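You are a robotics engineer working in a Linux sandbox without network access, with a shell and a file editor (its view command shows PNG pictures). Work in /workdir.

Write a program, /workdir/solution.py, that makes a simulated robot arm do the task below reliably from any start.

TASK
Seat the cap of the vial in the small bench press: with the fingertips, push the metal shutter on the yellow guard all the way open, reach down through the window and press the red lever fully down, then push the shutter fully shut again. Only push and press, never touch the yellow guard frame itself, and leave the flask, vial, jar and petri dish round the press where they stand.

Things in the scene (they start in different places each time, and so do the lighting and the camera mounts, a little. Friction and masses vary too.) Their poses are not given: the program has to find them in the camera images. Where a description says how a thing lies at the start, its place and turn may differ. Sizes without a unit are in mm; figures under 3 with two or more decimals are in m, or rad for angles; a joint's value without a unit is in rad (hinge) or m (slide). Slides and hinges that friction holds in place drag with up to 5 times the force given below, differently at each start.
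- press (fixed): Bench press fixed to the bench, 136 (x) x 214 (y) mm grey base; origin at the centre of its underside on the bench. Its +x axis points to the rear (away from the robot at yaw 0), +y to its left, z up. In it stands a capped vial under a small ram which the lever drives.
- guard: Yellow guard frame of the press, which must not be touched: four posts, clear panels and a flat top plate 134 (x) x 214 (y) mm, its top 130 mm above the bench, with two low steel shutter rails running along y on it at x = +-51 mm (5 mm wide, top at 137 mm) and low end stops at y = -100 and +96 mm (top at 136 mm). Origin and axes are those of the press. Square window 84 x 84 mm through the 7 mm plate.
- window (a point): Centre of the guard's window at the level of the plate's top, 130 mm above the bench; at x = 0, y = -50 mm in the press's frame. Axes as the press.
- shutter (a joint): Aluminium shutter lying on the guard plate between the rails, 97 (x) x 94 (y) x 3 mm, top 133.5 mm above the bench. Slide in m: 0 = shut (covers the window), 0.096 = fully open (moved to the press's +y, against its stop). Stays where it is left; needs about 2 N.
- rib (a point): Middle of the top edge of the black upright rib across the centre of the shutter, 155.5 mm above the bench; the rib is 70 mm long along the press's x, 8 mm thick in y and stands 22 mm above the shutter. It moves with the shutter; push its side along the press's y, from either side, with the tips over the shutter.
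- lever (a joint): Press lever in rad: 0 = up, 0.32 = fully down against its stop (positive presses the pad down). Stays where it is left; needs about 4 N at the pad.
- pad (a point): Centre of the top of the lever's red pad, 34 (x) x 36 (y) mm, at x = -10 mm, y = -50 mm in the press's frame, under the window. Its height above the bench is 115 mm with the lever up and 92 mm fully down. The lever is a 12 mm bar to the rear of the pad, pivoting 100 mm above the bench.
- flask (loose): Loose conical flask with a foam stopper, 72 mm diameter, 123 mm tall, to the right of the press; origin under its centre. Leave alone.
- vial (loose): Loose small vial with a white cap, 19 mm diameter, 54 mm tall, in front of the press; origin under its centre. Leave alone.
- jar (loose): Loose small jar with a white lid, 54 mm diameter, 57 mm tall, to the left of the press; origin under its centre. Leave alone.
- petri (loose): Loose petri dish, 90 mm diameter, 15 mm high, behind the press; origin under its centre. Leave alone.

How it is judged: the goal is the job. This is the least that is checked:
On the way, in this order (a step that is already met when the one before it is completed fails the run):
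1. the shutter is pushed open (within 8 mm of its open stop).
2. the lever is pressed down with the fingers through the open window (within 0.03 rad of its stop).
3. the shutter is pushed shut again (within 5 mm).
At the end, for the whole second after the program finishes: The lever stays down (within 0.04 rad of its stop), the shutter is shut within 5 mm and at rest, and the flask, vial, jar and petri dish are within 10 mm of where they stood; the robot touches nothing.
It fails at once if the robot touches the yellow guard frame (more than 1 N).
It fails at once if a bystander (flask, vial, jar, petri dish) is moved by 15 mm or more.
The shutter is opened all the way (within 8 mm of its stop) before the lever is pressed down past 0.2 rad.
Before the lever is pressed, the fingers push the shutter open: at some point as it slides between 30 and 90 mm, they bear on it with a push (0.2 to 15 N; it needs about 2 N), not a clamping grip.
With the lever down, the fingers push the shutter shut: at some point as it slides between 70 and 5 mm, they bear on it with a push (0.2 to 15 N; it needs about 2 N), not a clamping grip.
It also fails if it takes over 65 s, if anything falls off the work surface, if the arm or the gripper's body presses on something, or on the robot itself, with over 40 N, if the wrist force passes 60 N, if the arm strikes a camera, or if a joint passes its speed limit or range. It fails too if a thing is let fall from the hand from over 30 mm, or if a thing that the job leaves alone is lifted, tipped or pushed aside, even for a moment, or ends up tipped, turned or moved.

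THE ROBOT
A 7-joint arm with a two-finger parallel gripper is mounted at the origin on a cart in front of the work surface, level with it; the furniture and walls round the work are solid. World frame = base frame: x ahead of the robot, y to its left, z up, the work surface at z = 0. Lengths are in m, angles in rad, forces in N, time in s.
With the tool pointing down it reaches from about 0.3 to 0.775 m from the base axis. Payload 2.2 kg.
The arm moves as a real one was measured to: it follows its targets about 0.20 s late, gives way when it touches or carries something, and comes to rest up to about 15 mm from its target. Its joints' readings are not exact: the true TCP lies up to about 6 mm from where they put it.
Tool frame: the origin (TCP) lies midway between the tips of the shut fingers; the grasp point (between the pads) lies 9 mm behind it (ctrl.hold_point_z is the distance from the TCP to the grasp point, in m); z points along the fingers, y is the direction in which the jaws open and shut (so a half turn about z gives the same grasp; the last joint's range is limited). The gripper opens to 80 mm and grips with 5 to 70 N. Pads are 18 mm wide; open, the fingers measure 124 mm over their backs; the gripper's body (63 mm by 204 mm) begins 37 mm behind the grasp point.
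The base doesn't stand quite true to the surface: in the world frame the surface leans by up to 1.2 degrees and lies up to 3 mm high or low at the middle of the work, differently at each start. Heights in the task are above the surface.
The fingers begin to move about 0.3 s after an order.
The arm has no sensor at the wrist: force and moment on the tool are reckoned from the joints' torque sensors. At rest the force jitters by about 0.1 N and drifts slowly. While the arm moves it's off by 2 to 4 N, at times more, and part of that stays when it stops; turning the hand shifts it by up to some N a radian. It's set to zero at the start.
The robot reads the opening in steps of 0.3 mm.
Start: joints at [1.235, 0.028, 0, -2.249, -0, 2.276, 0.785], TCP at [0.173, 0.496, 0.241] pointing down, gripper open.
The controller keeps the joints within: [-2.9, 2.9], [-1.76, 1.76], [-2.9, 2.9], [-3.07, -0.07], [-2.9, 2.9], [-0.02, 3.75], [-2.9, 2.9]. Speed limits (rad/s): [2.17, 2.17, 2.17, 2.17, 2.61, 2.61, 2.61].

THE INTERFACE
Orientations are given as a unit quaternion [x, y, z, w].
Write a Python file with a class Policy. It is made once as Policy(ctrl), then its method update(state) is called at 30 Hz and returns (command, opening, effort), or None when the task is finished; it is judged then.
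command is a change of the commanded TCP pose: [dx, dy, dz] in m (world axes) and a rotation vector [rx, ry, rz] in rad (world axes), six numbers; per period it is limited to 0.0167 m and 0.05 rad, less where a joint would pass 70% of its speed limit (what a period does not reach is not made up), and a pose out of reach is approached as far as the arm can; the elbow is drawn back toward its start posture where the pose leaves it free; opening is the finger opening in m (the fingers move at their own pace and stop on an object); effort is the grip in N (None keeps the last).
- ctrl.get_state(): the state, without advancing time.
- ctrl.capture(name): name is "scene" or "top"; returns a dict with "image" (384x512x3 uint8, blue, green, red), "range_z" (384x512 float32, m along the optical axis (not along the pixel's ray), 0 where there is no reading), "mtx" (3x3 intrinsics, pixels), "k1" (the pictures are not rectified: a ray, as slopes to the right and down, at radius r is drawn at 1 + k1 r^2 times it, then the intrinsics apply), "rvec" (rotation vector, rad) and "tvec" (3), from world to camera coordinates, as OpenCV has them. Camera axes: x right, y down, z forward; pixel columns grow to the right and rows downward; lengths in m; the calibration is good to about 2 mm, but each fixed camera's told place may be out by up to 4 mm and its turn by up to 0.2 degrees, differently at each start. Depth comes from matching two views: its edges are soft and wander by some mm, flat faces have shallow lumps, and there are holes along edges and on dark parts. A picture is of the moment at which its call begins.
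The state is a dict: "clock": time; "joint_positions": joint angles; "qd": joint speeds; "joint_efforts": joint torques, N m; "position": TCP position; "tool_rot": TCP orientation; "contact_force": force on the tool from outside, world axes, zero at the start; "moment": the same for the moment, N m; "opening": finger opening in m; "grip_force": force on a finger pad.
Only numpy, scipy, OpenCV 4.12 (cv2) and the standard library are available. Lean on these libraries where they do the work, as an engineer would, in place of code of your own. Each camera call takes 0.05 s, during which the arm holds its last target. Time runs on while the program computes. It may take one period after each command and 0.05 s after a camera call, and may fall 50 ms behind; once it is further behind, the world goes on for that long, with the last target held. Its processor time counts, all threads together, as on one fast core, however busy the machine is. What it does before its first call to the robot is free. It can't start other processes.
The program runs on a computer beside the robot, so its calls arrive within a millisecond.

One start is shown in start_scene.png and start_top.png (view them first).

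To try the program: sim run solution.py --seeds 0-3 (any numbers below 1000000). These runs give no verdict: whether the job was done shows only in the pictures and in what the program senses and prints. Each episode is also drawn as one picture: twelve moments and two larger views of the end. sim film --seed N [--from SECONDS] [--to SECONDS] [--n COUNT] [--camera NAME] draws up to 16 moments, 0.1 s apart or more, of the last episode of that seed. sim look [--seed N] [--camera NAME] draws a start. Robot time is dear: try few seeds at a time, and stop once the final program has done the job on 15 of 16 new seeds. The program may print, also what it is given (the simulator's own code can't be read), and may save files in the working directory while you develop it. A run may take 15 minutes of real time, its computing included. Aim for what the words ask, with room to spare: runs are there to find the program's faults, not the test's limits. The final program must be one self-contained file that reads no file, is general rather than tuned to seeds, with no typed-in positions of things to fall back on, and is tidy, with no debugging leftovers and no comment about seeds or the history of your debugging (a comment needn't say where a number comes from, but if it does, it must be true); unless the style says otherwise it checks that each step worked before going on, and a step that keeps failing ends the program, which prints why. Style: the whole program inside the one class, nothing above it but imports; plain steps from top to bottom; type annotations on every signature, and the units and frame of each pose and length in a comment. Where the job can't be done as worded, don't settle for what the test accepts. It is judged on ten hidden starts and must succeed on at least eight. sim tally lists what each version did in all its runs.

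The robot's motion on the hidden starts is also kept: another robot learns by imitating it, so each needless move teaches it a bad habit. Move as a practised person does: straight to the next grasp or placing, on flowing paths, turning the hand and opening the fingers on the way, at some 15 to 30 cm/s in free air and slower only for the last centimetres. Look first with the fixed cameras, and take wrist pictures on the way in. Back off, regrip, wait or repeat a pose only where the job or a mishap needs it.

View /workdir/start_scene.png

View /workdir/start_top.png

```bash
cd /workdir; ls -la; sim --help; sim run --help; sim look --help; sim film --help; python3 -c "import matplotlib; print('mpl')"
```

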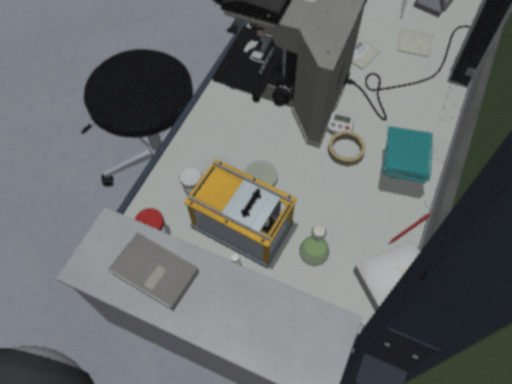

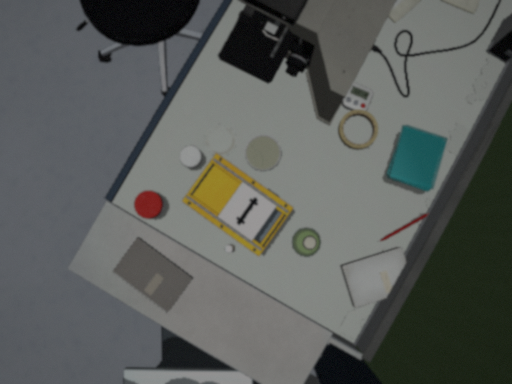

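```text
total 524
drwxr-xr-x  3 agent agent   4096 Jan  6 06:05 .
drwxr-xr-x 23 root  root    4096 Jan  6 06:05 ..
drwxr-xr-x  2 agent agent   4096 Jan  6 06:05 pics
-rw-r--r--  1 agent agent 269993 Jan  1  1970 start_scene.png
-rw-r--r--  1 agent agent 250880 Jan  1  1970 start_top.png
usage: sim [-h] {run,look,film,tally} ...

positional arguments:
  {run,look,film,tally}

options:
  -h, --help            show this help message and exit
usage: sim run [-h] [--seeds SEEDS] [--film] program

positional arguments:
  program

options:
  -h, --help     show this help message and exit
  --seeds SEEDS
  --film
usage: sim look [-h] [--seed SEED] [--camera CAMERA]

options:
  -h, --help       show this help message and exit
  --seed SEED
  --camera CAMERA
usage: sim film [-h] [--seed SEED] [--from START] [--to STOP] [--n N]
                [--camera CAMERA]

options:
  -h, --help       show this help message and exit
  --seed SEED
  --from START
  --to STOP
  --n N
  --camera CAMERA
Traceback (most recent call last):
  File "<string>", line 1, in <module>
    import matplotlib; print('mpl')
    ^^^^^^^^^^^^^^^^^
ModuleNotFoundError: No module named 'matplotlib'
```

```bash
cd /workdir; mkdir -p data; cat > grab.py <<'E'
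import numpy as np, pickle, time, os
class Policy:
    def __init__(self, ctrl):
        self.c=ctrl
        d={n:[ctrl.capture(n) for _ in range(2)] for n in ("scene","top")}
        d['state']=ctrl.get_state()
        print(d['state'], ctrl.hold_point_z, [a for a in dir(ctrl) if a[0]!='_'])
        for n in ("scene","top"): print(n,{k:v for k,v in d[n][0].items() if k not in('image','range_z')})
        pickle.dump(d,open('/workdir/data/g%d.pkl'%len(os.listdir('/workdir/data')),'wb'))
    def update(self,s): return None
E
sim run grab.py --seeds 0-7; ls data pics; sim tally
```

```text
seed 0: ran (1.5 s)
  peaks (forces smoothed over 0.04 s; joint_speed as a share of its limit): {'wrist_N': 0.03, 'joint_speed': 0.0}
  printed:
    {'clock': 0.2, 'joint_positions': array([ 1.23489150e+00,  2.81703392e-02,  8.87605171e-05, -2.24887633e+00,
           -1.67774100e-06,  2.27612820e+00,  7.85399537e-01]), 'qd': array([ 2.07206765e-04,  5.95084834e-04, -3.89129729e-04, -3.42876213e-04,
            3.43658360e-04,  8.90133760e-05,  2.36600463e-04]), 'joint_efforts': array([ -0.15600506, -29.2833936 ,  -0.15194816,  20.86232684,
             0.4747494 ,   2.29015791,   0.03527645]), 'position': array([0.17296068, 0.49553781, 0.24082573]), 'tool_rot': array([ 8.15334557e-01,  5.78989939e-01, -3.74782010e-04,  2.65393323e-04]), 'contact_force': array([-0.18571376, -0.10875281, -0.05799784]), 'moment': array([-0.00431997,  0.02429737,  0.01271824]), 'grip_force': 0.0, 'opening': 0.08045999999999999} 0.0088 ['Unreachable', 'capture', 'get_state', 'hold_point_z']
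    scene {'mtx': array([[486.78992004,   0.        , 260.46259398],
           [  0.        , 486.78992004, 187.27160243],
           [  0.        ,   0.        ,   1.        ]]), 'k1': 0.0017106537578888972, 'rvec': array([ 1.76850832, -2.10945875,  0.51457976]), 'tvec': array([-0.09341435,  0.57295941,  0.8953418 ])}
    top {'mtx': array([[584.31763337,   0.        , 253.67701303],
           [  0.        , 584.31763337, 189.93294384],
           [  0.        ,   0.        ,   1.        ]]), 'k1': -0.13559413297929188, 'rvec': array([ 2.17574735, -2.16774351,  0.08575507]), 'tvec': array([-0.1652085 ,  0.60199679,  1.37983216])}
seed 1: ran (1.5 s)
  peaks (forces smoothed over 0.04 s; joint_speed as a share of its limit): {'wrist_N': 0.05, 'joint_speed': 0.0}
  printed:
    {'clock': 0.2, 'joint_positions': array([ 1.23487485e+00,  2.81932084e-02,  1.01984408e-04, -2.24888340e+00,
            9.00689947e-06,  2.27613339e+00,  7.85411133e-01]), 'qd': array([-7.47789351e-04,  2.55947053e-04, -2.32982826e-04,  5.61281803e-04,
           -4.52645407e-05,  1.40998788e-04, -2.41364480e-04]), 'joint_efforts': array([-4.47909285e-01, -2.89833260e+01, -4.12796537e-01,  2.10881601e+01,
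            4.78916440e-01,  2.34086905e+00,  2.05957332e-02]), 'position': array([0.17295997, 0.49553399, 0.24081112]), 'tool_rot': array([ 8.15340908e-01,  5.78980986e-01, -3.87333771e-04,  2.69092309e-04]), 'contact_force': array([-0.06064498, -0.09088375, -0.14786117]), 'moment': array([-0.00304573,  0.00897033, -0.01189269]), 'grip_force': 0.0, 'opening': 0.08045999999999999} 0.0088 ['Unreachable', 'capture', 'get_state', 'hold_point_z']
    scene {'mtx': array([[486.78992004,   0.        , 260.46259398],
           [  0.        , 486.78992004, 187.27160243],
           [  0.        ,   0.        ,   1.        ]]), 'k1': 0.0017106537578888972, 'rvec': array([ 1.83024115, -2.06459041,  0.52995647]), 'tvec': array([-0.09003181,  0.5977195 ,  0.88903402])}
    top {'mtx': array([[584.31763337,   0.        , 253.67701303],
           [  0.        , 584.31763337, 189.93294384],
           [  0.        ,   0.        ,   1.        ]]), 'k1': -0.13559413297929188, 'rvec': array([ 2.18056038, -2.22247939,  0.0615862 ]), 'tvec': array([-0.17223398,  0.57390666,  1.39465282])}
seed 2: ran (1.5 s)
  peaks (forces smoothed over 0.04 s; joint_speed as a share of its limit): {'wrist_N': 0.03, 'joint_speed': 0.0}
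  printed:
    {'clock': 0.2, 'joint_positions': array([ 1.23488519e+00,  2.81511691e-02,  8.62750313e-05, -2.24887575e+00,
           -4.33907752e-06,  2.27611454e+00,  7.85392006e-01]), 'qd': array([-1.79155445e-04,  7.31460738e-04,  1.27214731e-03,  8.84483420e-04,
            2.25539231e-04,  8.55726358e-04,  8.31401660e-06]), 'joint_efforts': array([-2.32384847e-02, -2.94494600e+01,  4.93284204e-04,  2.09618495e+01,
            4.64626728e-01,  2.28179635e+00,  9.03795371e-03]), 'position': array([0.17296499, 0.49553525, 0.24083485]), 'tool_rot': array([ 8.15334424e-01,  5.78990129e-01, -3.71699129e-04,  2.64485642e-04]), 'contact_force': array([-0.19959868, -0.38924142, -0.23410446]), 'moment': array([ 0.00622275, -0.00066198, -0.0321676 ]), 'grip_force': 0.0, 'opening': 0.08045999999999999} 0.0088 ['Unreachable', 'capture', 'get_state', 'hold_point_z']
    scene {'mtx': array([[486.78992004,   0.        , 260.46259398],
           [  0.        , 486.78992004, 187.27160243],
           [  0.        ,   0.        ,   1.        ]]), 'k1': 0.0017106537578888972, 'rvec': array([ 1.80438825, -2.06942176,  0.52743477]), 'tvec': array([-0.11459356,  0.57439992,  0.89855231])}
    top {'mtx': array([[584.31763337,   0.        , 253.67701303],
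           [  0.        , 584.31763337, 189.93294384],
           [  0.        ,   0.        ,   1.        ]]), 'k1': -0.13559413297929188, 'rvec': array([ 2.13545285, -2.20016263,  0.07648143]), 'tvec': array([-0.15803463,  0.59054826,  1.40260517])}
seed 3: ran (1.5 s)
  peaks (forces smoothed over 0.04 s; joint_speed as a share of its limit): {'wrist_N': 0.05, 'joint_speed': 0.0}
  printed:
    {'clock': 0.2, 'joint_positions': array([ 1.23487645e+00,  2.81713680e-02,  9.06441788e-05, -2.24886987e+00,
            1.66574011e-06,  2.27613877e+00,  7.85391903e-01]), 'qd': array([-7.90726370e-05,  7.57087800e-04, -2.41524222e-04, -3.52930307e-06,
            4.61958180e-04, -1.27178942e-03,  5.27696869e-04]), 'joint_efforts': array([  0.28261116, -29.31413841,   0.30879117,  20.86666824,
             0.43574463,   2.29406026,   0.08912905]), 'position': array([0.17296845, 0.49554023, 0.24082892]), 'tool_rot': array([ 8.15336790e-01,  5.78986801e-01, -3.69011978e-04,  2.59696971e-04]), 'contact_force': array([-0.37589853, -0.13815604,  0.07152147]), 'moment': array([-0.00267836,  0.02761423,  0.00825166]), 'grip_force': 0.0, 'opening': 0.08045999999999999} 0.0088 ['Unreachable', 'capture', 'get_state', 'hold_point_z']
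    scene {'mtx': array([[486.78992004,   0.        , 260.46259398],
           [  0.        , 486.78992004, 187.27160243],
           [  0.        ,   0.        ,   1.        ]]), 'k1': 0.0017106537578888972, 'rvec': array([ 1.85477206, -2.01174377,  0.54950286]), 'tvec': array([-0.12032097,  0.56946368,  0.88972418])}
    top {'mtx': array([[584.31763337,   0.        , 253.67701303],
           [  0.        , 584.31763337, 189.93294384],
           [  0.        ,   0.        ,   1.        ]]), 'k1': -0.13559413297929188, 'rvec': array([ 2.15580788, -2.18381629,  0.08845076]), 'tvec': array([-0.16660773,  0.58353341,  1.39187459])}
seed 4: ran (1.5 s)
  peaks (forces smoothed over 0.04 s; joint_speed as a share of its limit): {'wrist_N': 0.04, 'joint_speed': 0.0}
  printed:
    {'clock': 0.2, 'joint_positions': array([ 1.23486092e+00,  2.81860185e-02,  1.15744066e-04, -2.24886719e+00,
            1.42585211e-05,  2.27612077e+00,  7.85396029e-01]), 'qd': array([ 8.22819096e-04, -5.11336252e-04,  2.59834487e-05,  3.44137677e-04,
            4.39325990e-04, -4.40500916e-04, -5.35891857e-04]), 'joint_efforts': array([ -0.19881459, -28.84408293,  -0.18591579,  20.99286105,
             0.56445563,   2.32602519,   0.04146029]), 'position': array([0.17296095, 0.49553838, 0.24082081]), 'tool_rot': array([ 8.15337575e-01,  5.78985683e-01, -3.84212124e-04,  2.64182576e-04]), 'contact_force': array([ 0.23702529, -0.06905982,  0.04584025]), 'moment': array([-0.01470139, -0.03206508,  0.00512443]), 'grip_force': 0.0, 'opening': 0.08045999999999999} 0.0088 ['Unreachable', 'capture', 'get_state', 'hold_point_z']
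    scene {'mtx': array([[486.78992004,   0.        , 260.46259398],
           [  0.        , 486.78992004, 187.27160243],
           [  0.        ,   0.        ,   1.        ]]), 'k1': 0.0017106537578888972, 'rvec': array([ 1.81509451, -2.10190988,  0.53652367]), 'tvec': array([-0.09303392,  0.59150095,  0.91580052])}
    top {'mtx': array([[584.31763337,   0.        , 253.67701303],
           [  0.        , 584.31763337, 189.93294384],
           [  0.        ,   0.        ,   1.        ]]), 'k1': -0.13559413297929188, 'rvec': array([ 2.15214804, -2.22009298,  0.09875578]), 'tvec': array([-0.16683457,  0.61478064,  1.37584335])}
seed 5: ran (1.5 s)
  peaks (forces smoothed over 0.04 s; joint_speed as a share of its limit): {'wrist_N': 0.03, 'joint_speed': 0.0}
  printed:
    {'clock': 0.2, 'joint_positions': array([ 1.23489513e+00,  2.81701420e-02,  1.11005442e-04, -2.24887990e+00,
           -4.84596355e-06,  2.27613676e+00,  7.85401278e-01]), 'qd': array([ 0.00057374, -0.00046208,  0.00078574,  0.00065891, -0.0007311 ,
           -0.00021106, -0.00064151]), 'joint_efforts': array([ -0.19332231, -29.399251  ,  -0.15530258,  20.79765197,
             0.47252785,   2.3452064 ,   0.04684588]), 'position': array([0.17294828, 0.49554261, 0.24082504]), 'tool_rot': array([ 8.15326978e-01,  5.79000614e-01, -3.72149116e-04,  2.64625863e-04]), 'contact_force': array([-0.04875641, -0.15177153,  0.23016582]), 'moment': array([-0.03728308,  0.03145938,  0.02124611]), 'grip_force': 0.0, 'opening': 0.08045999999999999} 0.0088 ['Unreachable', 'capture', 'get_state', 'hold_point_z']
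    scene {'mtx': array([[486.78992004,   0.        , 260.46259398],
           [  0.        , 486.78992004, 187.27160243],
           [  0.        ,   0.        ,   1.        ]]), 'k1': 0.0017106537578888972, 'rvec': array([ 1.77607682, -2.06064066,  0.54535352]), 'tvec': array([-0.07829297,  0.60438172,  0.87262246])}
    top {'mtx': array([[584.31763337,   0.        , 253.67701303],
           [  0.        , 584.31763337, 189.93294384],
           [  0.        ,   0.        ,   1.        ]]), 'k1': -0.13559413297929188, 'rvec': array([ 2.14470231, -2.18632174,  0.08833867]), 'tvec': array([-0.16749569,  0.59624941,  1.3983973 ])}
seed 6: ran (1.5 s)
  peaks (forces smoothed over 0.04 s; joint_speed as a share of its limit): {'wrist_N': 0.04, 'joint_speed': 0.0}
  printed:
    {'clock': 0.2, 'joint_positions': array([ 1.23490674e+00,  2.81738498e-02,  8.44716469e-05, -2.24887950e+00,
            6.73436598e-06,  2.27614848e+00,  7.85398822e-01]), 'qd': array([-0.00038362,  0.00038598,  0.00037612,  0.00022593,  0.00161976,
           -0.00101735,  0.000928  ]), 'joint_efforts': array([-4.60469021e-01, -2.90097793e+01, -4.42538589e-01,  2.09787070e+01,
            4.94342715e-01,  2.35026786e+00,  6.90783236e-03]), 'position': array([0.17295532, 0.49554269, 0.2408243 ]), 'tool_rot': array([ 8.15332759e-01,  5.78992476e-01, -3.71054542e-04,  2.58896847e-04]), 'contact_force': array([-0.15090517, -0.15439083,  0.08289783]), 'moment': array([-0.04467035,  0.01690108, -0.0327559 ]), 'grip_force': 0.0, 'opening': 0.08045999999999999} 0.0088 ['Unreachable', 'capture', 'get_state', 'hold_point_z']
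    scene {'mtx': array([[486.78992004,   0.        , 260.46259398],
           [  0.        , 486.78992004, 187.27160243],
           [  0.        ,   0.        ,   1.        ]]), 'k1': 0.0017106537578888972, 'rvec': array([ 1.7840351 , -2.11219457,  0.52427845]), 'tvec': array([-0.07030952,  0.60587018,  0.9121983 ])}
    top {'mtx': array([[584.31763337,   0.        , 253.67701303],
           [  0.        , 584.31763337, 189.93294384],
           [  0.        ,   0.        ,   1.        ]]), 'k1': -0.13559413297929188, 'rvec': array([ 2.2075537 , -2.15792743,  0.06514253]), 'tvec': array([-0.197457  ,  0.57818269,  1.41604416])}
seed 7: ran (1.5 s)
  peaks (forces smoothed over 0.04 s; joint_speed as a share of its limit): {'wrist_N': 0.05, 'joint_speed': 0.0}
  printed:
    {'clock': 0.2, 'joint_positions': array([ 1.23488591e+00,  2.81516993e-02,  1.05022284e-04, -2.24888050e+00,
            8.89621633e-06,  2.27613947e+00,  7.85393157e-01]), 'qd': array([-1.69004255e-04, -4.11847174e-04,  7.76777463e-05, -1.92780064e-05,
            2.09015791e-05,  9.61153619e-04, -2.64998411e-04]), 'joint_efforts': array([-3.88605093e-02, -2.94597120e+01, -2.91715261e-02,  2.06888082e+01,
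            4.48317015e-01,  2.22963842e+00,  4.88049170e-02]), 'position': array([0.17295507, 0.49554241, 0.2408347 ]), 'tool_rot': array([ 8.15331611e-01,  5.78994098e-01, -3.66752710e-04,  2.54477669e-04]), 'contact_force': array([-0.17940011,  0.11062699,  0.06253653]), 'moment': array([0.03389247, 0.01776067, 0.00573056]), 'grip_force': 0.0, 'opening': 0.08045999999999999} 0.0088 ['Unreachable', 'capture', 'get_state', 'hold_point_z']
    scene {'mtx': array([[486.78992004,   0.        , 260.46259398],
           [  0.        , 486.78992004, 187.27160243],
           [  0.        ,   0.        ,   1.        ]]), 'k1': 0.0017106537578888972, 'rvec': array([ 1.75700334, -2.0588934 ,  0.56185137]), 'tvec': array([-0.10041635,  0.59390656,  0.87004066])}
    top {'mtx': array([[584.31763337,   0.        , 253.67701303],
           [  0.        , 584.31763337, 189.93294384],
           [  0.        ,   0.        ,   1.        ]]), 'k1': -0.13559413297929188, 'rvec': array([ 2.16854806, -2.20446586,  0.09703086]), 'tvec': array([-0.19112239,  0.58114119,  1.37387948])}
8 run
data:
g0.pkl
g1.pkl
g2.pkl
g3.pkl
g4.pkl
g5.pkl
g6.pkl
g7.pkl

pics:
version 1, grab.py: 8 runs, on seeds 0-7; peak wrist force 0 N, highest fall 0 mm, largest shift of a thing to be left alone 1 mm
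The program as it stands hasn't run.
```

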